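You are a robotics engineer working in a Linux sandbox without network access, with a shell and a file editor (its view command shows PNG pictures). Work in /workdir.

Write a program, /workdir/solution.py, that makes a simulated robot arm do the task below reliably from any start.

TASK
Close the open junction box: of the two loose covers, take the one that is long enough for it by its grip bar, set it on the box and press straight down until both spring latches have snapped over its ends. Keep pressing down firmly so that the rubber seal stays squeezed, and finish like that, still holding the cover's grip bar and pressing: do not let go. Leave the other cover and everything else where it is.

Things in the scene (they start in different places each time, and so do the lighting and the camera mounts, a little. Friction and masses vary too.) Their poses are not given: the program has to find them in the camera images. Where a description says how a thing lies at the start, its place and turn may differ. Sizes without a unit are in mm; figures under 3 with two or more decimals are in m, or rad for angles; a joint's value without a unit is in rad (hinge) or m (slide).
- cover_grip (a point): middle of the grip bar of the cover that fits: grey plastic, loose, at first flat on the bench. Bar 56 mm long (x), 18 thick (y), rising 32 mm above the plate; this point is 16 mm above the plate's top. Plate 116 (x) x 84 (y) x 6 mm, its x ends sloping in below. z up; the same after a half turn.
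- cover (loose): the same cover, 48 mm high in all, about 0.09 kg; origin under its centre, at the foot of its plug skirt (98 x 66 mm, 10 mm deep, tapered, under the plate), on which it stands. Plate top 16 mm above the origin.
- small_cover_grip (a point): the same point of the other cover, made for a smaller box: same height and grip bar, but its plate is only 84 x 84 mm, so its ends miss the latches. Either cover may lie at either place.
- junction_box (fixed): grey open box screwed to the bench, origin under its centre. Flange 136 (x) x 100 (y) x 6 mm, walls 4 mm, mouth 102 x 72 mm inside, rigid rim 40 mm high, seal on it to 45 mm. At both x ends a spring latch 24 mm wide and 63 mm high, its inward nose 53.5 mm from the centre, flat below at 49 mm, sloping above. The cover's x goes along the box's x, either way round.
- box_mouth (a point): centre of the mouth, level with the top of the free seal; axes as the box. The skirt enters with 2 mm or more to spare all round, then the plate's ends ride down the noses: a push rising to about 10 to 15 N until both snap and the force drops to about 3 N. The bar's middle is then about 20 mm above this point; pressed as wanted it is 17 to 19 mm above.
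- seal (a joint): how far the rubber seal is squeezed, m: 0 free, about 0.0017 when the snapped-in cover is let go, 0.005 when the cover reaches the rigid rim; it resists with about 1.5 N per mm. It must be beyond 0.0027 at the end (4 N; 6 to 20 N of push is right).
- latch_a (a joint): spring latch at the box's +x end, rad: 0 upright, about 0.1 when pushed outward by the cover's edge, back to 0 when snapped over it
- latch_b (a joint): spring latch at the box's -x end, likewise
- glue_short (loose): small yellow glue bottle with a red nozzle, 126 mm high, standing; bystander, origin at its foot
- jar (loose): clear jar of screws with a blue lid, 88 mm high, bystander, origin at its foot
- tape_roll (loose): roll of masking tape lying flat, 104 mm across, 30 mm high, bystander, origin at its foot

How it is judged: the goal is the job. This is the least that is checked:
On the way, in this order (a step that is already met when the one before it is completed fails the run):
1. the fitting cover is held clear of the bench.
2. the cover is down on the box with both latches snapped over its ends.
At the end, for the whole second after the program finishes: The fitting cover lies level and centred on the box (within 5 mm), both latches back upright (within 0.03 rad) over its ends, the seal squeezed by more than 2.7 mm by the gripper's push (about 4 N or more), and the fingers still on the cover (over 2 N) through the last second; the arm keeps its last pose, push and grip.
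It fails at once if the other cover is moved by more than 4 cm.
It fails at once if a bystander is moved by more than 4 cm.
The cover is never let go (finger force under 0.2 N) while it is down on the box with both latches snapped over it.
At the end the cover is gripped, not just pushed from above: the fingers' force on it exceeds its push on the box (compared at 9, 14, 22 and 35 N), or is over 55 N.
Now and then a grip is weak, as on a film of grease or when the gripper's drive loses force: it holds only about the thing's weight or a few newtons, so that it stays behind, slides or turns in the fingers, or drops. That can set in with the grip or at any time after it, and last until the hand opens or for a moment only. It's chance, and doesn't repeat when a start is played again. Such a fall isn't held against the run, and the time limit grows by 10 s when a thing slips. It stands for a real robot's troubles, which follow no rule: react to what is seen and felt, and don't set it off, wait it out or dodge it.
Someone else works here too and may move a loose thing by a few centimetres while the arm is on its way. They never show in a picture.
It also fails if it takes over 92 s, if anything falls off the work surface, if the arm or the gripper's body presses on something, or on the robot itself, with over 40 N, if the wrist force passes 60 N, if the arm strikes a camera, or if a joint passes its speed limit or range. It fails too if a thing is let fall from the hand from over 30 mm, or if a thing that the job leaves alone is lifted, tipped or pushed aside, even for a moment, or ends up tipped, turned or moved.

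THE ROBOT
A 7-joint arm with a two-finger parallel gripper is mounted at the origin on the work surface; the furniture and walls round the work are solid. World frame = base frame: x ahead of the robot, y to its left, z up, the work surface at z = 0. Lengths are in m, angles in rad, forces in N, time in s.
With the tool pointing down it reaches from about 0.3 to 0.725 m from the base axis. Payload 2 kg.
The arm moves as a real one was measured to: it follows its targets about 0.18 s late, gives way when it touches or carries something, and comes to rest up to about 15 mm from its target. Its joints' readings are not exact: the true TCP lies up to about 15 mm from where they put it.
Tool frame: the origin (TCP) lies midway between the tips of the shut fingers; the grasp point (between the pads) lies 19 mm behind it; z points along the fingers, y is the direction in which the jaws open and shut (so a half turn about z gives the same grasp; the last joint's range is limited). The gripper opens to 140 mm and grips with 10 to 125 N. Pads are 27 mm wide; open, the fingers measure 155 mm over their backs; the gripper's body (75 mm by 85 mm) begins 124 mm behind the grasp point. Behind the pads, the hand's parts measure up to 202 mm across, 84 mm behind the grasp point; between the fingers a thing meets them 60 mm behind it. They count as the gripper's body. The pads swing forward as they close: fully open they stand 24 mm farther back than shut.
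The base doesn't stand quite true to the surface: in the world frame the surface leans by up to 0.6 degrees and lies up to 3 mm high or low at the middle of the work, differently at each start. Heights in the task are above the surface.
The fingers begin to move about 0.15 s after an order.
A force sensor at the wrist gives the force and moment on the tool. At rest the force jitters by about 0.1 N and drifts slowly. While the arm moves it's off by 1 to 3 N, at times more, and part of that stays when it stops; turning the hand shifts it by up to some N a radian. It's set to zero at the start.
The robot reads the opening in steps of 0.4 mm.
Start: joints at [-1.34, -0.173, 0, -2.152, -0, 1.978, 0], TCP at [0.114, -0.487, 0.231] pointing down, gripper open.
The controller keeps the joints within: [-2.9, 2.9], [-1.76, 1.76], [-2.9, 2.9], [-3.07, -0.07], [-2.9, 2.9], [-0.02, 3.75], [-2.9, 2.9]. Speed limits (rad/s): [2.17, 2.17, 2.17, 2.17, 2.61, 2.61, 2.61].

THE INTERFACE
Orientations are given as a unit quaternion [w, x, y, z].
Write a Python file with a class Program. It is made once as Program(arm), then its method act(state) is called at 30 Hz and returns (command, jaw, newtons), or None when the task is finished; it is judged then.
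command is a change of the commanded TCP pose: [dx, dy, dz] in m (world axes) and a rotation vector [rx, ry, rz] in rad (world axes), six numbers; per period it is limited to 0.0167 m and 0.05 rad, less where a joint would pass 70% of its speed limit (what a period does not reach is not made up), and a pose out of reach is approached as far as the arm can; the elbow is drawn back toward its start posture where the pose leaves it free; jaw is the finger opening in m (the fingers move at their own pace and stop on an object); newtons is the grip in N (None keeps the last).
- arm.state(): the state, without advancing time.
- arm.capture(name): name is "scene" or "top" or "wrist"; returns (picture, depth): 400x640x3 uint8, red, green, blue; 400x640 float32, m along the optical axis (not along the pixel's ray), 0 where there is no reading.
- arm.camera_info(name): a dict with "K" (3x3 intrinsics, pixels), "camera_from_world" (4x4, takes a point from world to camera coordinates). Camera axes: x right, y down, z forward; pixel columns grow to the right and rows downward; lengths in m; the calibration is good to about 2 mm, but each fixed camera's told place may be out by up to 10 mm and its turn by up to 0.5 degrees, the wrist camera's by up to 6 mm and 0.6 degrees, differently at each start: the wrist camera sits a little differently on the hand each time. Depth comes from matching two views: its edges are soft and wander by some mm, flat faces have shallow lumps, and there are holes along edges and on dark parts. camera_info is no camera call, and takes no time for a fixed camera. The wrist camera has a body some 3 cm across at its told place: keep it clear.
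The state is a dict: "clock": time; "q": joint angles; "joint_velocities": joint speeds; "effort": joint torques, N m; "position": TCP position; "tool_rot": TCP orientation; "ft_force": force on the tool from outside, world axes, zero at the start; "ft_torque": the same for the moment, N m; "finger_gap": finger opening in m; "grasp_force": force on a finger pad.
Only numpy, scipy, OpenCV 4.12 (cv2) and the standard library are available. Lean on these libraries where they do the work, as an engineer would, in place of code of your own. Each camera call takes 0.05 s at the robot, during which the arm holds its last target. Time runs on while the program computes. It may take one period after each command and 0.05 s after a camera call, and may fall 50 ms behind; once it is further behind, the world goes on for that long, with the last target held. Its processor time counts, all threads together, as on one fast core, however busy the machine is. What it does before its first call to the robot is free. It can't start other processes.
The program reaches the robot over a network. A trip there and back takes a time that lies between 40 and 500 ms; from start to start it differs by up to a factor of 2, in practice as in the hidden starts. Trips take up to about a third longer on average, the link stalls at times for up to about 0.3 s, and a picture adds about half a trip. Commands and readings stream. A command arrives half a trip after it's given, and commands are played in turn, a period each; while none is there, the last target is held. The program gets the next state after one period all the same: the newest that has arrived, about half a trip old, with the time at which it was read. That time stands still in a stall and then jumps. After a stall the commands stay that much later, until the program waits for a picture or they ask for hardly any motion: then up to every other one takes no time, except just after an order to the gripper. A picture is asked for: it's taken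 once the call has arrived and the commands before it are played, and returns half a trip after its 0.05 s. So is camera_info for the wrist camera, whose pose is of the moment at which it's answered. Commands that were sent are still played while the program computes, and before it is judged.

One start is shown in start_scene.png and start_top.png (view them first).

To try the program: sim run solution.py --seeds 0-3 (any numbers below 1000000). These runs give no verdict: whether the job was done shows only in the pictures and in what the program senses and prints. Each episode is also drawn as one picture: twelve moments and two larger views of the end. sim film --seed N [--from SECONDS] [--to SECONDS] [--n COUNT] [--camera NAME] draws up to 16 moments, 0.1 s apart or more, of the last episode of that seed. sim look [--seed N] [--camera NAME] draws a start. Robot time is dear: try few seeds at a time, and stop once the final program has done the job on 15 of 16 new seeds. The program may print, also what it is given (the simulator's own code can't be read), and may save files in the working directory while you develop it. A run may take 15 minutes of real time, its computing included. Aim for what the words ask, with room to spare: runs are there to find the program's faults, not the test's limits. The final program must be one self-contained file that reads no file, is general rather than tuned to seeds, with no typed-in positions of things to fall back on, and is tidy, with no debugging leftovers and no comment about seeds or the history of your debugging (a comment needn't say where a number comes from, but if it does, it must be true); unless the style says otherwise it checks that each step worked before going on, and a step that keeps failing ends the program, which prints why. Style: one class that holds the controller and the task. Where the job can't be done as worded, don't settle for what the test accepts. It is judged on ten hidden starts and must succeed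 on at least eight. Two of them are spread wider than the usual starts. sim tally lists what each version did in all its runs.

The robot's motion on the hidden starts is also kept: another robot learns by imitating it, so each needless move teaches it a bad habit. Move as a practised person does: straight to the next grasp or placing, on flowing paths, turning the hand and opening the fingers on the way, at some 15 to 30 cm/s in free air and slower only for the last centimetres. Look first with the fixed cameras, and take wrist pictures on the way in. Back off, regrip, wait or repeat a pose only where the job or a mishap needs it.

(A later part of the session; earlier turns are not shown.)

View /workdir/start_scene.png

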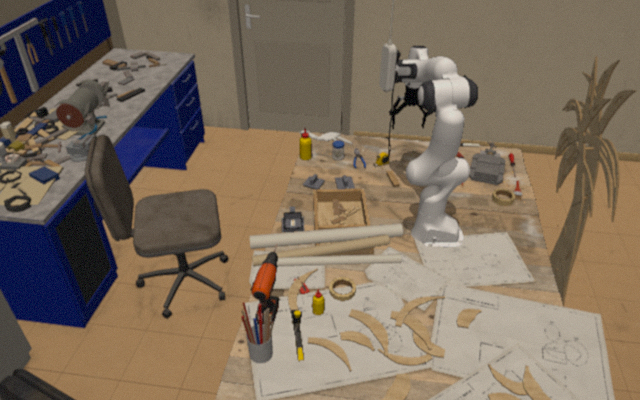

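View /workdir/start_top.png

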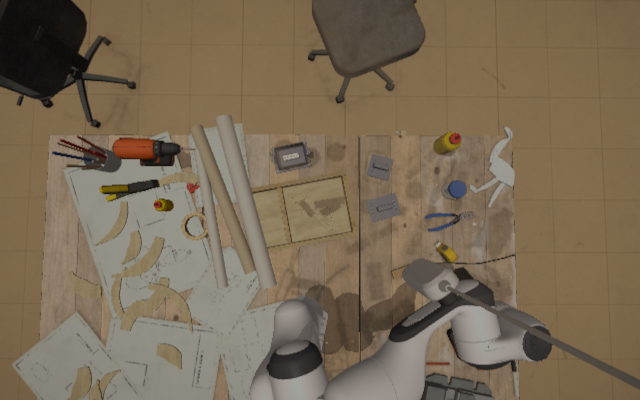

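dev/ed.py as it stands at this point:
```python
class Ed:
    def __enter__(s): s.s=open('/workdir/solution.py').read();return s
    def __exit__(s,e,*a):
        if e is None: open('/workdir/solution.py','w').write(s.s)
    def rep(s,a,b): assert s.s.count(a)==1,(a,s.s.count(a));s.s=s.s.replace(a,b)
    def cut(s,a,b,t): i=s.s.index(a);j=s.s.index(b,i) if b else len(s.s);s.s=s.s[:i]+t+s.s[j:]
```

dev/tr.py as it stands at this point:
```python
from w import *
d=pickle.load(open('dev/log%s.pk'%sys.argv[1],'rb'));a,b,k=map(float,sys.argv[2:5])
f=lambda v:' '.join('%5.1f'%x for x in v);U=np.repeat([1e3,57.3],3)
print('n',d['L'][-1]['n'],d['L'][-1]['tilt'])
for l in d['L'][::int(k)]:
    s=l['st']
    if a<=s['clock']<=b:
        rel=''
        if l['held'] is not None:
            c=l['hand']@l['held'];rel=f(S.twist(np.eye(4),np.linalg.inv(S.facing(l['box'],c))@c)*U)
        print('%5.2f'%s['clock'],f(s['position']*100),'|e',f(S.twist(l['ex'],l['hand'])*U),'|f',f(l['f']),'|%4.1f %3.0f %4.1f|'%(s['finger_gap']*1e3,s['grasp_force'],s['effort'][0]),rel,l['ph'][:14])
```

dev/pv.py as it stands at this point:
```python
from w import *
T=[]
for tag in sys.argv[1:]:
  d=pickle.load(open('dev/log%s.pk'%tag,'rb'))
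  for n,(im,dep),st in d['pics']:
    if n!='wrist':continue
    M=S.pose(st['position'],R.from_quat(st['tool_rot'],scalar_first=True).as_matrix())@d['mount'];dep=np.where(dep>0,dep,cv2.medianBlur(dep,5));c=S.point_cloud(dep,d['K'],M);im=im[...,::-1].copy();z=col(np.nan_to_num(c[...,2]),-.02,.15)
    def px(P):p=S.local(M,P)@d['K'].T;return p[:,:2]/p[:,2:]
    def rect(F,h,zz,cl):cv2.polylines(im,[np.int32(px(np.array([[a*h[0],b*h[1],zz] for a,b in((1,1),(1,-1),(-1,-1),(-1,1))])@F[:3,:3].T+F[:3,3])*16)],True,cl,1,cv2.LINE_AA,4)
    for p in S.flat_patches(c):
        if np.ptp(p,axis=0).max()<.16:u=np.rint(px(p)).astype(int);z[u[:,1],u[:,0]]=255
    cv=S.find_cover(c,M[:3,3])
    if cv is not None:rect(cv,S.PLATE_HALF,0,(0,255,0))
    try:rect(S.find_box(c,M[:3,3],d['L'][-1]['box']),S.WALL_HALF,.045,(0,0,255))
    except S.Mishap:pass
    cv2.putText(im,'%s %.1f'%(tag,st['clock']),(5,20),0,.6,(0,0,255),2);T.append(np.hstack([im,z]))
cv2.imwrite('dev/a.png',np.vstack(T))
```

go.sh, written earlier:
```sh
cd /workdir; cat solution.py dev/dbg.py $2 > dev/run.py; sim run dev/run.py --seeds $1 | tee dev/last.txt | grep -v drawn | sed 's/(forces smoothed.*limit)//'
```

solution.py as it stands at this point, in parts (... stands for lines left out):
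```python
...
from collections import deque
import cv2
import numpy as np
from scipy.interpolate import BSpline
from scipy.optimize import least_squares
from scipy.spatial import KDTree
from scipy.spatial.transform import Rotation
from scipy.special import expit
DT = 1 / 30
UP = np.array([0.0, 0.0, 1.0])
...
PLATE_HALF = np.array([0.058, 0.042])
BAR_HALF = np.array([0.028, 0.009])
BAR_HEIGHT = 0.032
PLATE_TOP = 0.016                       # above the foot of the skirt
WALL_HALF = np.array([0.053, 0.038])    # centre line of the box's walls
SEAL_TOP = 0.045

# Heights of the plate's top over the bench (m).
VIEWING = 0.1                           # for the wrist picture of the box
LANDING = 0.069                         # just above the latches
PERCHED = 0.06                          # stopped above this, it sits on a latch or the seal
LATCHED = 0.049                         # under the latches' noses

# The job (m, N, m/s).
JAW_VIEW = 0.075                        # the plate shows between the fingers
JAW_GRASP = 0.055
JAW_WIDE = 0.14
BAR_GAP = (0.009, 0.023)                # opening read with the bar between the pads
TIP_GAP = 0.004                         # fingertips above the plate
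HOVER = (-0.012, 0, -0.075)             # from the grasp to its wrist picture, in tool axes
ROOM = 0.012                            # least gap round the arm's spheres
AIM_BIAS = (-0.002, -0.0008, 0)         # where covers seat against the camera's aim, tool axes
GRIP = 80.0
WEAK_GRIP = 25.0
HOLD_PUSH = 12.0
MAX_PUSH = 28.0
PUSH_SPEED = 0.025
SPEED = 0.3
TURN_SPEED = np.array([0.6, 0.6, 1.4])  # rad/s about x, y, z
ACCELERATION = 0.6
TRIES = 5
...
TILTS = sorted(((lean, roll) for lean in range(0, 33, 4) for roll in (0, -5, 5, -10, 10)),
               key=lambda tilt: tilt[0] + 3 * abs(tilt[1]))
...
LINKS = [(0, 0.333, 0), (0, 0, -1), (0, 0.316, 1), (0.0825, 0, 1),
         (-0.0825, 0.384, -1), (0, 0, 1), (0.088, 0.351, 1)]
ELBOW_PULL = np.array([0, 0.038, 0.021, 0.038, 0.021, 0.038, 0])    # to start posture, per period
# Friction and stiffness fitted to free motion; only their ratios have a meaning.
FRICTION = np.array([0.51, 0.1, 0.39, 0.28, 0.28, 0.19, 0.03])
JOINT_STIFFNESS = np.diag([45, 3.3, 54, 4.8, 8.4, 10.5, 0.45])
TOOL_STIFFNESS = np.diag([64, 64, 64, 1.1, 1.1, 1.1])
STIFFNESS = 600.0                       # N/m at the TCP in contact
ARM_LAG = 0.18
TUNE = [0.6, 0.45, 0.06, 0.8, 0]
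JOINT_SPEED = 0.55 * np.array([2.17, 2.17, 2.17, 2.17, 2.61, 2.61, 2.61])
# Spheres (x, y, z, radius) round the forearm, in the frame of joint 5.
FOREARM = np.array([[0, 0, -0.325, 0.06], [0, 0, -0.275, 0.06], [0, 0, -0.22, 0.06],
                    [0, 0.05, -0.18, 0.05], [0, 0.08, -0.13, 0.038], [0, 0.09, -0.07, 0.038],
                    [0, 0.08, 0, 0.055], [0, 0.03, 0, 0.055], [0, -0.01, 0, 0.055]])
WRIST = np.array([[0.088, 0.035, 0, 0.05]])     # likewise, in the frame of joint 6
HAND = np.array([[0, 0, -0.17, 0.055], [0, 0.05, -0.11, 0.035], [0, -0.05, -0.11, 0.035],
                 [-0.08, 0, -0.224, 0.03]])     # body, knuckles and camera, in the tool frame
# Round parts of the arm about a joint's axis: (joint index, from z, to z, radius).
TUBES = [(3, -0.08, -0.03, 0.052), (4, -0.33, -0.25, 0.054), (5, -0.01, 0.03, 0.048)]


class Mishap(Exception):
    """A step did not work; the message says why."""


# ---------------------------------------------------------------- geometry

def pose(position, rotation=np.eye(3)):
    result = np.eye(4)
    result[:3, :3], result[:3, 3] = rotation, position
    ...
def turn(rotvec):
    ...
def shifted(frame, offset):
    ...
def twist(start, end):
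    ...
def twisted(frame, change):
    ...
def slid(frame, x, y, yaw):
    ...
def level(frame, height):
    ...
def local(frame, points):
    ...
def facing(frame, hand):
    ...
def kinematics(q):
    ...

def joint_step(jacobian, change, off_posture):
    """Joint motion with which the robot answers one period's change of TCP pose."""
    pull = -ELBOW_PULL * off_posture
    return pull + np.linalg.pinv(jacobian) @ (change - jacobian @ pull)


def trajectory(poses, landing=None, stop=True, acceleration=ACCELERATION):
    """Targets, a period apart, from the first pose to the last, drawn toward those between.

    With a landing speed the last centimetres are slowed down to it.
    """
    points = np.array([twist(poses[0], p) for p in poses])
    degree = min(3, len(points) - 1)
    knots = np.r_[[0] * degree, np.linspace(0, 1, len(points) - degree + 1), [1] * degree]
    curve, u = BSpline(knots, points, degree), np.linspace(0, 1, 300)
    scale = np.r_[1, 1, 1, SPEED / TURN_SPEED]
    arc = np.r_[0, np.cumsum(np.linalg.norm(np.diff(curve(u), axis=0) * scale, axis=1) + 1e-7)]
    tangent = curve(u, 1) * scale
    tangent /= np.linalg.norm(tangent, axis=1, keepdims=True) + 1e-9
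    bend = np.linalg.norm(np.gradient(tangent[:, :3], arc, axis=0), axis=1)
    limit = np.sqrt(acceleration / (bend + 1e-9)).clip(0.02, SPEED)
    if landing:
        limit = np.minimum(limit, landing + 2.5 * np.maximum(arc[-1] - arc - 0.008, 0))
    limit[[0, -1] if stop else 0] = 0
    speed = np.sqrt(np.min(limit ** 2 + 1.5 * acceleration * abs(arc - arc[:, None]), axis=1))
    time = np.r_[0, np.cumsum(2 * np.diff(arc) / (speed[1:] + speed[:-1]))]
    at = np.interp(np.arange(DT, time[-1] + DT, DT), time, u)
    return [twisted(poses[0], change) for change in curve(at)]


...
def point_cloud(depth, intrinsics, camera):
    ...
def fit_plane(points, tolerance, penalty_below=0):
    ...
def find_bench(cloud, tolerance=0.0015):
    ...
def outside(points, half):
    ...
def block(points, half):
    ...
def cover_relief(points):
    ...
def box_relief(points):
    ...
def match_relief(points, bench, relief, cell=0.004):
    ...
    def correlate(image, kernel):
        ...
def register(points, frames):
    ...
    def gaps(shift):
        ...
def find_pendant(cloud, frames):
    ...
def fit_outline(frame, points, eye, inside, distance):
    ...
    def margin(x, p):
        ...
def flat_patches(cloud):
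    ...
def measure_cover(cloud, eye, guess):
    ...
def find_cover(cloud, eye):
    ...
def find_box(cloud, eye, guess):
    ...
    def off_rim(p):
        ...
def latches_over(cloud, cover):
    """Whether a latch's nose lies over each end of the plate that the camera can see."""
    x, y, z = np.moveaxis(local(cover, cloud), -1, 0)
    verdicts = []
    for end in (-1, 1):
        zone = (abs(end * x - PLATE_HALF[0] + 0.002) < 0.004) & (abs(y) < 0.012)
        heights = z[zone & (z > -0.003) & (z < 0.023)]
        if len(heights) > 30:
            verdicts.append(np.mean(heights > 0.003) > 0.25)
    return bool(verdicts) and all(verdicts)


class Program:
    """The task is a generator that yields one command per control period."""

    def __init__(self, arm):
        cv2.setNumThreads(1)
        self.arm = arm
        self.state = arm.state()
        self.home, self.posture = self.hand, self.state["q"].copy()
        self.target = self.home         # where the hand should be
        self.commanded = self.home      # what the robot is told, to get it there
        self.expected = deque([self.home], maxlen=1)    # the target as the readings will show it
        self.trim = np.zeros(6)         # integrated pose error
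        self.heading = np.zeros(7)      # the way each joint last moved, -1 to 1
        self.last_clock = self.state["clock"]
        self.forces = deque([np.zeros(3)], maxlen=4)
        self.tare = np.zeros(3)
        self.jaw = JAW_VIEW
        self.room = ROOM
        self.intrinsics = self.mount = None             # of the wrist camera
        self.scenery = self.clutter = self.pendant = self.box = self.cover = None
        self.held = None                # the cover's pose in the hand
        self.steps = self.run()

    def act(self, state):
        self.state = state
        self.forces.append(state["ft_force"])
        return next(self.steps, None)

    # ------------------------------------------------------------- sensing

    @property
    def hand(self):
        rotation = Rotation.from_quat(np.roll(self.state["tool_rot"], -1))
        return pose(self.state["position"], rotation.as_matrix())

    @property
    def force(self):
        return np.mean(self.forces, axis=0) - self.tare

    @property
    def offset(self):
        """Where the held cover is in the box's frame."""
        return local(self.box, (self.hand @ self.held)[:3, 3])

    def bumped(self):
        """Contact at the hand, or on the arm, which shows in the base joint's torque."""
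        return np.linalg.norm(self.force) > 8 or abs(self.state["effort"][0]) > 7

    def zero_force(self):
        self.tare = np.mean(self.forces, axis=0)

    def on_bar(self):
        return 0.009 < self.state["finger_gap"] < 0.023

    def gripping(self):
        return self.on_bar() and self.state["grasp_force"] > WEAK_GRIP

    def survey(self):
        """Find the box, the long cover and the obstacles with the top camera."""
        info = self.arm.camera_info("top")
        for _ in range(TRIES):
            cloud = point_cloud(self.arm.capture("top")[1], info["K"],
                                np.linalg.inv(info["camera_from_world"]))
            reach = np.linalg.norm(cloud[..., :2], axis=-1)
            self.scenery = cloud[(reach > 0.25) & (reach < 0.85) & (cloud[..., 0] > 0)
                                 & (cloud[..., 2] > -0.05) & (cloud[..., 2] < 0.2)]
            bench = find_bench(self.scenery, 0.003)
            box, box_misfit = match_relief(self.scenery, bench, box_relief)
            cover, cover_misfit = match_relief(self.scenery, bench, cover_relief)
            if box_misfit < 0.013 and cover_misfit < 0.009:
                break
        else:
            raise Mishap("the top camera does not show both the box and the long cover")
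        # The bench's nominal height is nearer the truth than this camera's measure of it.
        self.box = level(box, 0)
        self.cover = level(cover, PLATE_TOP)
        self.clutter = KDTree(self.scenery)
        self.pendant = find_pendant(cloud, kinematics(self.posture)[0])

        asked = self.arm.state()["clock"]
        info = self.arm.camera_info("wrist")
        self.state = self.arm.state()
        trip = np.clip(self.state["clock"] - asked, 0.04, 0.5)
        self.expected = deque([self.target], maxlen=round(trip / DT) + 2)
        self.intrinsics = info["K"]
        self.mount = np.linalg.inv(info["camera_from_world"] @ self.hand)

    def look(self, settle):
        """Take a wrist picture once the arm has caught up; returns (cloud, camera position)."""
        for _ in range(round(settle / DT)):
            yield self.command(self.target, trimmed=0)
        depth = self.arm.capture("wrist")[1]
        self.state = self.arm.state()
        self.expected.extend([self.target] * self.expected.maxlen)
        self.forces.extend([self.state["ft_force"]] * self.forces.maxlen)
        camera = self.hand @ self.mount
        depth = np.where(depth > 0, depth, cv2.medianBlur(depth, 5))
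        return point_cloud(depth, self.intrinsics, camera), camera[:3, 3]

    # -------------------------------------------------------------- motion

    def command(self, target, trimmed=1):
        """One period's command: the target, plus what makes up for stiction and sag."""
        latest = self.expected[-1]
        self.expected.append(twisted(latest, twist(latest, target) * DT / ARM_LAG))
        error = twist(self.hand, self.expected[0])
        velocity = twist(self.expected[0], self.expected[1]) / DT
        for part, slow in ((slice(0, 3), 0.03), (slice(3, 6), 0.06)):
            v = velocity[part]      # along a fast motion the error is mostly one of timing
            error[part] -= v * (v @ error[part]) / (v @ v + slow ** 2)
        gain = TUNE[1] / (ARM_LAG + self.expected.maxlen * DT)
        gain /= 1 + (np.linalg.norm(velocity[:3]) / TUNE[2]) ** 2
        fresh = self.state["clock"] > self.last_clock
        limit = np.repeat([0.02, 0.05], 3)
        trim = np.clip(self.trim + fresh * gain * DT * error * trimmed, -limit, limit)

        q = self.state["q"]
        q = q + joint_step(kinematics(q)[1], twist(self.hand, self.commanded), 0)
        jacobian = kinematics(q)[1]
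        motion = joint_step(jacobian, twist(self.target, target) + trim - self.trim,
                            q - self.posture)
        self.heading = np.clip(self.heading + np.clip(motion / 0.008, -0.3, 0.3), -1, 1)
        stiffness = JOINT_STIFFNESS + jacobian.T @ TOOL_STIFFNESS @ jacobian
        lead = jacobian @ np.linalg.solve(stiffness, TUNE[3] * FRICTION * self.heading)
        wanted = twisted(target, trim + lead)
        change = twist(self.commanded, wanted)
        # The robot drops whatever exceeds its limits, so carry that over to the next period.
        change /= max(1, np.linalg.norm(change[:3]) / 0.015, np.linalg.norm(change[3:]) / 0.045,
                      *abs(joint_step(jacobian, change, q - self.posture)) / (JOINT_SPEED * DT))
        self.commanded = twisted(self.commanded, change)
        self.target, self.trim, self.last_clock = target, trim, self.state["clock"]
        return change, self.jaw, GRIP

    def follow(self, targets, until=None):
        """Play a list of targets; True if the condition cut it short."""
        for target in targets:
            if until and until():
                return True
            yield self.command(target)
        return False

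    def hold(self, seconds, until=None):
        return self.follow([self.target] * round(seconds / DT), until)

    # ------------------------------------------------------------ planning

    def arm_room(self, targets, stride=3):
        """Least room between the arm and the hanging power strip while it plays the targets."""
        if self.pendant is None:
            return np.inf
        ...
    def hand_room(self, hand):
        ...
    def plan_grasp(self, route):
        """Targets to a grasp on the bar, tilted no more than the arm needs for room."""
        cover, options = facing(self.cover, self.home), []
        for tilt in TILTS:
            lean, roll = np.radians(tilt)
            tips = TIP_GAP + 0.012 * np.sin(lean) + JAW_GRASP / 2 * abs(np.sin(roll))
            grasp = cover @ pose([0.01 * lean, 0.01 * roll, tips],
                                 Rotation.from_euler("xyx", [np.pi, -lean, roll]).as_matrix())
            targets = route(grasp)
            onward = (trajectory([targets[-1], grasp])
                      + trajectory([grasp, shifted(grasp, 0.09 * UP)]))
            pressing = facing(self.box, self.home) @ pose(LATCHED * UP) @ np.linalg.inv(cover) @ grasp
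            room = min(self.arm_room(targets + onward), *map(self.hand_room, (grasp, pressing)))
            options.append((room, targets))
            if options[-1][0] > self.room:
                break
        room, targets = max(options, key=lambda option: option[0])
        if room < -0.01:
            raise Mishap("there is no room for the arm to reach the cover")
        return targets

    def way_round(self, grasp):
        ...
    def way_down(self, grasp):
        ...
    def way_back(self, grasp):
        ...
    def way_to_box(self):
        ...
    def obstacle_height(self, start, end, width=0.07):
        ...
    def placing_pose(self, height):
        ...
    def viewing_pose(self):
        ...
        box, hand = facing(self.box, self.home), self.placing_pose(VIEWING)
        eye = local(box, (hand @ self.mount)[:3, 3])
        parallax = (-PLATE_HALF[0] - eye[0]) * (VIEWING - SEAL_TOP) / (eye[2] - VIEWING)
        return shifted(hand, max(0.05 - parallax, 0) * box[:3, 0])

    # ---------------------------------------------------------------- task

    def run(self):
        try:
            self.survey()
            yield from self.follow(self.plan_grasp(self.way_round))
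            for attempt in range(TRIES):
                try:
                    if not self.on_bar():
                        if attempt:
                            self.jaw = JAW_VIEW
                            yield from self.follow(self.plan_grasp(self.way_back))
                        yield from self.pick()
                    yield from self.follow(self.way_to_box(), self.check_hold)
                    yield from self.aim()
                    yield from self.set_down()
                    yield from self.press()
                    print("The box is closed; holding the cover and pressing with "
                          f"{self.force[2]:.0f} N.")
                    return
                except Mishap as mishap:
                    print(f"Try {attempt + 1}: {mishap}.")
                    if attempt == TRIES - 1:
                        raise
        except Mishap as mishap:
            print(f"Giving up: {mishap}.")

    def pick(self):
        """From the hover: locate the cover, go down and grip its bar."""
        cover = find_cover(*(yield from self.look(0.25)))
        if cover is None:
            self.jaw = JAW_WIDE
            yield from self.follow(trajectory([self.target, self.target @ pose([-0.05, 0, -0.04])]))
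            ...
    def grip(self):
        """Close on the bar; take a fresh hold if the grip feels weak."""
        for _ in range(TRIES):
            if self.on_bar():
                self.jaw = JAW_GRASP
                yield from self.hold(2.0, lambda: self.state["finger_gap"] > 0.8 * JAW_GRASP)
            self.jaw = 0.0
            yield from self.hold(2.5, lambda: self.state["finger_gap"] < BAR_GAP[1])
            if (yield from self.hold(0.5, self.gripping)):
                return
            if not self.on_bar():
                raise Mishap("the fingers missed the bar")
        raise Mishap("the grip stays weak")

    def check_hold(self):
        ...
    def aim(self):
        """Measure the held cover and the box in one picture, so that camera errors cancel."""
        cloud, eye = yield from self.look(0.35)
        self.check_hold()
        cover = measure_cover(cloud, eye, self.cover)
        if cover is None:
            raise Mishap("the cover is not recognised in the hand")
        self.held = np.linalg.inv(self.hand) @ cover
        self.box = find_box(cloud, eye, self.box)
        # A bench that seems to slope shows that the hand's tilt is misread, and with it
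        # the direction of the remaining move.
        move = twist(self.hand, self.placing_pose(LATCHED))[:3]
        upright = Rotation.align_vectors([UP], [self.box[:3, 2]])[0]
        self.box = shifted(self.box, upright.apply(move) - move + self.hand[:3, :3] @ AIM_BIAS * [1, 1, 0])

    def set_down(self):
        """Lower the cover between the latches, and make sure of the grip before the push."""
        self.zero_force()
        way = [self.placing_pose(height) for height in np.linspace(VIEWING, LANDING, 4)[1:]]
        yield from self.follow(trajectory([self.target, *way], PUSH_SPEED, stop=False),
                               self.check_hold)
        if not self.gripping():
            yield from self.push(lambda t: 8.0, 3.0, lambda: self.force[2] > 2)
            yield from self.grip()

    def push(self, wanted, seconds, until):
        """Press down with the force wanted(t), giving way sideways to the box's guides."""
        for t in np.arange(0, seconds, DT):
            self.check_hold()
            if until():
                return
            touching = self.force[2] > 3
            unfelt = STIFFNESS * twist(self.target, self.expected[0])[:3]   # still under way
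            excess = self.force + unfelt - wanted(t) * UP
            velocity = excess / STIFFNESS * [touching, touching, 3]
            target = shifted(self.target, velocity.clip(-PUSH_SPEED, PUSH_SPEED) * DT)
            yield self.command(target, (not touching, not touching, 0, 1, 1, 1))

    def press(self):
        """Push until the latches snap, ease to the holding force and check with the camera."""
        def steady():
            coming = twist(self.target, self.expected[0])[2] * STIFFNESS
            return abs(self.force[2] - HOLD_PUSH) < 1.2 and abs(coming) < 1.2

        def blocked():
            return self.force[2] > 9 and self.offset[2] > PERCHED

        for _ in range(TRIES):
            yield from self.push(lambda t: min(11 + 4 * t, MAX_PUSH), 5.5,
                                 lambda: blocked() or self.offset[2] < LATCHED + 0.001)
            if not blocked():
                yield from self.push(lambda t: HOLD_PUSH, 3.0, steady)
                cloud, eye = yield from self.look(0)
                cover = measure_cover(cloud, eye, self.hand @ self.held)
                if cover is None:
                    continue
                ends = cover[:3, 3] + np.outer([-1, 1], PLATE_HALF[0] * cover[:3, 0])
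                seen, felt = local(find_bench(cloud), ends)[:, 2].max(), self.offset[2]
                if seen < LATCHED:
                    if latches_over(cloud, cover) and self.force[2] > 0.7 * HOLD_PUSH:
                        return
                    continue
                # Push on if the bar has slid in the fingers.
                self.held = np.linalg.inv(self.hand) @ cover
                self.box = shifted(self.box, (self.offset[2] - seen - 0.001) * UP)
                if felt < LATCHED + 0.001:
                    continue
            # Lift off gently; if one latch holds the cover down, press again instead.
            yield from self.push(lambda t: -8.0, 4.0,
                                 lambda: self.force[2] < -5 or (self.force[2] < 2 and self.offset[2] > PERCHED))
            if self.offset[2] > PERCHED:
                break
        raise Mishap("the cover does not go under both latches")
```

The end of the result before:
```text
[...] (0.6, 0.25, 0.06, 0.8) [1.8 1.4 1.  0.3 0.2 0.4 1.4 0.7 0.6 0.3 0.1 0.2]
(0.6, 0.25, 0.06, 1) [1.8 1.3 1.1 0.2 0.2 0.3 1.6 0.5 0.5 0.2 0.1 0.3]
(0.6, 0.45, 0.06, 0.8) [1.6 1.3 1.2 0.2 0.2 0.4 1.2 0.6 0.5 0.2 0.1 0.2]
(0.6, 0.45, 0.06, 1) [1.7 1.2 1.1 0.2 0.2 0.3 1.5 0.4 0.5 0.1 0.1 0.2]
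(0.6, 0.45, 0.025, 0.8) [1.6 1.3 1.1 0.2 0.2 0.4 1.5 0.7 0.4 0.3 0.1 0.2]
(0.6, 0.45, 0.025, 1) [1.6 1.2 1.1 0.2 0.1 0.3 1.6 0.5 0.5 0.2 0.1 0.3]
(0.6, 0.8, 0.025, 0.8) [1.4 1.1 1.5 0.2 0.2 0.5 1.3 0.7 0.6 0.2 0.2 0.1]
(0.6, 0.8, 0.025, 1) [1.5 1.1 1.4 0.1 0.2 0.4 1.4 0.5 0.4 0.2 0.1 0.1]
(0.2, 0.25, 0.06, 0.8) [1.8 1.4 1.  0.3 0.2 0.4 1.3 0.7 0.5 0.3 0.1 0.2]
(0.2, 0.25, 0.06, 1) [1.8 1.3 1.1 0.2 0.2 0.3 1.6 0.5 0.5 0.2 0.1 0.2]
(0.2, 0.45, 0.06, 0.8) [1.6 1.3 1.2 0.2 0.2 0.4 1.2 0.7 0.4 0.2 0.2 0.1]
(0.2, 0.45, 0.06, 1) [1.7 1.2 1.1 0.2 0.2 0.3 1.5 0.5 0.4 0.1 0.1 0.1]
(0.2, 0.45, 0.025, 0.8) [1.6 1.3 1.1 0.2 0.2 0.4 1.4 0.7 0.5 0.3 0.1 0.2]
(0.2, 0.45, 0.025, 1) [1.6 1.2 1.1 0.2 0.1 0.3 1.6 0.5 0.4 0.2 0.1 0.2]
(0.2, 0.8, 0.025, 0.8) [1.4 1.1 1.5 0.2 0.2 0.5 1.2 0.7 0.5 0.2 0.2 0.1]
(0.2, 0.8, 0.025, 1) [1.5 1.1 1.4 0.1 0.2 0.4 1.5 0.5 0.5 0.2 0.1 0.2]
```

```bash
cd /workdir/dev; python3 - <<'E'
from ed import *
with Ed() as e:
    e.rep("stop=True, acceleration=ACCELERATION):","stop=True):");e.rep("np.sqrt(acceleration","np.sqrt(ACCELERATION");e.rep("1.5 * acceleration","1.5 * ACCELERATION")
    e.rep("        gain /= 1 + (np.linalg.norm(velocity[:3]) / TUNE[2]) ** 2\n","        error *= np.divide(trimmed, 1 + (np.linalg.norm(velocity[:3]) / 0.05) ** 4)\n")
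    e.rep("error * trimmed, -limit","error, -limit");e.rep("trim + lead)","trim + lead + TUNE[4] * error)");e.rep("+ trim - self.trim,","+ TUNE[0] * (trim - self.trim),")
E
cat > rep.py <<'E'
class Program(Program):
    def set_down(s):
        B=shifted(s.box,.015*UP);rng=np.random.default_rng(int(s.tag))
        for k in range(4):
          e=rng.normal(size=6)*[.008,.008,.002,.01,.01,.04]+[0,.012,-.003,.026,0,0]
          for j,t in enumerate(([1,.45,0,.8,0],[1,.45,0,.8,.5],[0,.6,0,.8,.5],[0,.6,0,.55,.5])):
            if s.state['clock']>84:continue
            TUNE[:]=t;s.box=twisted(B,e);v=s.viewing_pose();s.trim=s.trim*0
            yield from s.follow(trajectory([s.target,shifted(s.target,.05*UP),shifted(v,[-.02,-.1,.04]),v]));yield from s.look(.35);s.box=B
            yield from s.follow(trajectory([s.target]+[s.placing_pose(h) for h in np.linspace(VIEWING,LANDING,4)[1:]],.025,False));o=[]
            while s.offset[2]>.06:
                o.append(local(facing(B,s.home),(s.hand@s.held)[:3,3])[:2]*1e3);yield s.command(shifted(s.target,-.025*DT*UP),(1,1,0,1,1,1))
            print('R',j,*o[-1].round(1),*o[-8].round(1))
        s.box=shifted(B,-.015*UP)
E
cd ..; sh dev/go.sh 9,23,24 dev/rep.py | grep -v " R "; grep " R " dev/last.txt | python3 -c "
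import sys,numpy as np
A=np.array([l.split()[1:] for l in sys.stdin],float)
for j in range(4):a=A[A[:,0]==j,1:];print(j,a.mean(0).round(1),a.std(0).round(1),a[:,1])"
```

```text
seed 9: ran (81.48 s, 0.75 s of it while the program computed)
  peaks : {'wrist_N': 24.6, 'joint_speed': 0.46}; upsets: ['cover was moved 22 mm at 4.3 s']
  printed:
    TAG 10048
    The box is closed; holding the cover and pressing with 14 N.
seed 23: ran (91.67 s, 0.78 s of it while the program computed)
  peaks : {'wrist_N': 19.07, 'joint_speed': 0.52}; upsets: ['cover was moved 27 mm at 4.3 s']
  printed:
    TAG 00250
    Try 1: the cover slipped out of the fingers.
    The box is closed; holding the cover and pressing with 12 N.
seed 24: ran (82.71 s, 0.68 s of it while the program computed)
  peaks : {'wrist_N': 23.6, 'joint_speed': 0.5}; upsets: ['cover was moved 35 mm at 4.0 s']
  printed:
    TAG 48776
    The box is closed; holding the cover and pressing with 13 N.
3 run
0 [-2.3 -1.  -2.6 -1.5] [0.9 1.5 0.9 1.2] [-3.1 -2.4 -2.7 -2.4  0.6 -0.8  0.2 -2.7 -0.4  0.8  1.1  0.4]
1 [-1.  -0.6 -1.7 -0.4] [0.6 1.  0.8 1.4] [-1.8 -1.2 -1.2 -1.1  1.3 -2.2  0.7 -1.1 -0.6  0.4  0.4 -0.4]
2 [-1.  -0.6 -2.  -0.3] [0.6 0.9 0.8 1.6] [-1.3 -1.9 -1.2 -1.3  0.6 -1.6  0.7 -0.6  0.8 -0.3  0.1 -0.8]
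3 [-1.9  0.1 -2.1 -0.4] [0.4 1.  0.5 0.9] [-2.  -0.6 -1.1 -0.5 -0.1  0.9  0.1 -0.7  1.4  1.3  0.9  1.3]
```

```bash
cd /workdir/dev; python3 - <<'E'
from ed import *
with Ed() as e:
    e.cut("TUNE = [","JOINT_SPEED","");e.rep("TUNE[1]","0.55");e.rep("TUNE[3]","0.7");e.rep("TUNE[4]","0.5")
    e.cut("        motion = joint_step","        self.heading = np.clip","        motion = joint_step(jacobian, twist(self.target, target), q - self.posture)\n")
    e.cut("AIM_BIAS = ","GRIP =","AIM_BIAS = 0.0015                       # covers seat this much nearer the camera than aimed\n")
    e.rep("self.box = shifted(self.box, upright.apply(move) - move + self.hand[:3, :3] @ AIM_BIAS * [1, 1, 0])","self.box = shifted(self.box, upright.apply(move) - move - AIM_BIAS * cover[:3, 0])")
    e.rep("WEAK_GRIP = 25.0","WEAK_GRIP = 45.0")
    e.rep("PERCHED = 0.06  ","PERCHED = 0.0572")
    e.cut("    def follow(","    # ------------------------------------------------------------ planning",'''    def follow(self, targets, until=None, corrected=1):
        """Play a list of targets; True if the condition cut it short."""
        for target in targets:
            if until and until():
                return True
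            yield self.command(target, corrected)
        return False

    def hold(self, seconds, until=None):
        return self.follow([self.target] * round(seconds / DT), until, corrected=0)

''')
    e.cut("        for _ in range(round(settle","        depth = self.arm.capture","        yield from self.hold(settle)\n")
    e.rep('''trimmed=1):
        """One period's command: the target, plus what makes up for stiction and sag."""''','''corrected):
        """One period's command: the target, plus what makes up for stiction and sag.

        `corrected` weighs the pose feedback: one number, or one for each of the six axes.
        """''')
    e.rep("np.divide(trimmed,","np.divide(corrected,")
    e.rep("        wanted = twisted(target, trim + lead + 0.5 * error)","        self.nudge += 0.3 * np.multiply(corrected, 0.5 * error - self.nudge)\n        wanted = twisted(target, trim + lead + self.nudge)")
    e.rep("        self.heading = np.zeros","        self.nudge = np.zeros(6)        # proportional to the pose error\n        self.heading = np.zeros")
    e.cut("    def set_down","",'''    def set_down(self):
        """Lower the cover between the latches, and make sure of the grip before the push."""
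        self.zero_force()
        way = [self.placing_pose(height) for height in np.linspace(VIEWING, LANDING, 4)[1:]]
        yield from self.follow(trajectory([self.target, *way], PUSH_SPEED, stop=False),
                               self.check_hold)
        if not self.gripping():
            print("The grip has weakened: resting the cover on the box for a fresh hold.")
            yield from self.push(lambda t: 5.0, 3.0, lambda: self.force[2] > 1.5)
            yield from self.grip()
            yield from self.inspect()

    def push(self, wanted, seconds, until):
        """Press down with the force wanted(t), keeping the cover level.

        The cover is held centred until the box guides it; then the hand gives way sideways.
        """
        for t in np.arange(0, seconds, DT):
            self.check_hold()
            if until():
                return
            guided = self.force[2] > 3 and self.offset[2] < PERCHED
            excess = self.force + self.unfelt - wanted(t) * UP
            velocity = np.clip(excess / STIFFNESS * [guided, guided, 3], -PUSH_SPEED, PUSH_SPEED)
            spin = np.clip(3 * twist(self.target, self.placing_pose(0))[3:], -0.1, 0.1)
            yield self.command(twisted(self.target, np.r_[velocity, spin] * DT),
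                               (not guided, not guided, 0, 1, 1, 1))

    def inspect(self):
        """Look whether the cover is latched; if not, note how it now sits in the fingers."""
        cloud, eye = yield from self.look(0)
        cover = measure_cover(cloud, eye, self.hand @ self.held)
        if cover is None:
            return False
        line = cover[:3, 3] + np.outer([-1, 0, 1], PLATE_HALF[0] * cover[:3, 0])
        heights = local(find_bench(cloud), line)[:, 2]
        if heights.max() < LATCHED and latches_over(cloud, cover):
            return True
        self.held = np.linalg.inv(self.hand) @ cover
        self.box = shifted(self.box, (self.offset[2] - heights[1]) * UP)
        return False

    def press(self):
        """Push until the latches snap, ease to the holding force and check with the camera."""
        def seated():
            slope = self.box[:3, 2] @ (self.hand @ self.held)[:3, 0]
            return self.offset[2] + PLATE_HALF[0] * abs(slope) < LATCHED + 0.0015

        def blocked():
            return self.force[2] > 11 and self.offset[2] > PERCHED

        def steady():
            return abs(self.force[2] - HOLD_PUSH) < 1.5 and abs(self.unfelt[2]) < 1.2

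        def free():
            return abs(self.force[2]) < 3 and self.offset[2] > PERCHED + 0.005

        for _ in range(3):
            yield from self.push(lambda t: min(11 + 4 * t, MAX_PUSH), 5.5,
                                 lambda: seated() or blocked())
            if not blocked():
                yield from self.push(lambda t: HOLD_PUSH, 3.0, steady)
                felt_seated = seated()
                if (yield from self.inspect()) and self.force[2] > 0.6 * HOLD_PUSH:
                    return
                if felt_seated:     # the bar has slid or turned in the fingers: push on
                    continue
            # Lift off gently; if a latch holds the cover down, press again instead.
            yield from self.push(lambda t: -8.0, 4.0, lambda: free() or self.force[2] < -5)
            if free():
                raise Mishap("the cover does not go under both latches")
        yield from self.push(lambda t: HOLD_PUSH, 3.0, steady)
        raise DeadEnd("the cover is caught in the box, but is not seen under both latches")
''')
    e.rep("    def bumped",'''    @property
    def unfelt(self):
        """Contact force that is already commanded but does not show in the readings yet."""
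        return STIFFNESS * twist(self.target, self.expected[0])[:3]

    def bumped''')
    e.rep('''    """A step did not work; the message says why."""
''','''    """A step did not work and may be tried again; the message says why."""


class DeadEnd(Exception):
    """Trying again would not help or not be safe."""
''')
    e.cut("    def run(self)","    def pick",'''    def run(self):
        try:
            self.survey()
            for attempt in range(TRIES):
                try:
                    yield from self.close_box(self.way_back if attempt else self.way_round)
                    print(f"The box is closed: pressing with {self.force[2]:.0f} N, "
                          f"gripping with {self.state['grasp_force']:.0f} N.")
                    return
                except Mishap as mishap:
                    print(f"Try {attempt + 1}: {mishap}.")
            print(f"Giving up after {TRIES} tries.")
        except (Mishap, DeadEnd) as reason:
            print(f"Giving up: {reason}.")

    def close_box(self, route):
        if not self.on_bar():
            self.jaw = JAW_VIEW
            yield from self.follow(self.plan_grasp(route))
            yield from self.pick()
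        yield from self.follow(self.way_to_box(), self.check_hold)
        yield from self.aim()
        yield from self.set_down()
        yield from self.press()

''')
    e.rep('raise Mishap("there is no room','raise DeadEnd("there is no room');e.rep('raise Mishap("the grip stays','raise DeadEnd("the grip stays');e.rep('raise Mishap("the top camera','raise DeadEnd("the top camera')
E
cd ..; python3 dev/tr.py 00250 0 99 3 | awk -F'|' '{split($4,a," ");k=int(a[2]/10) substr($5,38); if(k!=p)print substr($1,1,24),$3,$4,substr($5,38);p=k}' | head -30; python3 dev/pv.py 00250; python3 -c "
import cv2;cv2.imwrite('dev/a.png',cv2.imread('dev/a.png')[:1200])"
```

View /workdir/dev/a.png

```text
n 10 0   
 8.13  64.0 -31.1   3.5  f  -0.1  -0.2   3.3  14.1  80  0.6 follow
 8.43  64.1 -31.1   3.4  f  -0.1  -0.4   1.2  17.6   7  0.5 follow
10.44  62.9 -24.0  14.0  f  -0.3   0.6  -0.2  74.8   0 -0.2 pick/look
11.31  64.5 -30.6  13.5  f   0.0   0.0   0.0  74.8   0  0.5 pick/follow
12.77  64.4 -31.0   4.5  f   0.3  -0.5  -0.4  55.1   0  0.4 pick/grip/foll
13.36  64.4 -31.1   3.4  f   0.4   0.1   3.1  14.5  80 -0.0 follow
15.36  61.0  -3.5  10.8  f  -0.1   0.9  -1.5  14.5  80 -1.0 aim/look
16.21  60.2  -1.0  10.0  f   0.7  -0.2  -1.6  14.5  80  0.6 set_down/follo
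17.61  58.3  -3.4  14.1  f   0.4  -1.9  -0.8  14.5  80  1.9 set_down/look
18.38  58.7  -0.0  12.4  f   0.1  -0.4  -1.7  14.5  80  0.4 set_down/follo
19.57  60.3   3.2  10.6  f   0.5   0.1  -1.2  14.5  80  0.7 set_down
20.47  60.8   3.1   8.8  f   0.5  -0.4  -0.8  14.5  80  1.1 set_down/follo
21.98  58.4  -3.9  13.8  f   0.1  -2.0  -0.9  14.5  80  2.9 set_down/look
22.75  58.7   0.1  12.2  f   0.1   0.2  -1.6  14.5  80 -0.3 set_down/follo
23.95  60.3   3.2  10.5  f   0.3  -0.1  -1.4  14.5  80  0.5 set_down
24.76  60.8   3.0   9.0  f   0.5  -0.2  -0.9  14.5  80  0.0 set_down/follo
26.36  58.5  -3.5  13.7  f   0.2  -1.2  -0.8  14.5  80  2.6 set_down/look
27.12  58.7   0.3  12.2  f   0.0   0.3  -1.6  14.5  80 -0.5 set_down/follo
28.32  60.4   3.1  10.5  f   0.7   0.2  -1.5  14.5  80  0.6 set_down
29.12  60.7   3.0   8.9  f   0.4   0.1  -1.2  14.5  80  0.0 set_down/follo
30.72  58.6  -3.7  13.7  f   0.0  -1.4  -1.5  14.5  80  2.5 set_down/look
31.48  58.8  -0.0  12.3  f   0.1  -0.1  -1.4  14.5  80 -0.4 set_down/follo
32.69  60.2   3.2  10.5  f  -0.2  -0.2  -1.0  14.5  80  0.8 set_down
33.49  60.8   3.1   8.9  f   0.3   0.1  -1.2  14.5  80  0.4 set_down/follo
34.99  59.3  -4.4  14.1  f   0.3  -1.4  -1.1  14.5  80  2.8 set_down/look
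35.85  59.9  -0.1  12.4  f  -0.0  -0.5  -1.8  14.5  80 -0.2 set_down/follo
36.96  60.3   3.2  10.7  f   0.4  -0.1  -1.6  14.5  80  0.6 set_down
37.84  60.7   3.2   8.9  f   0.4  -0.1  -0.8  14.5  80 -0.1 set_down/follo
39.46  59.7  -3.7  13.8  f   0.2  -1.4  -1.4  14.5  80  2.7 set_down/look
```

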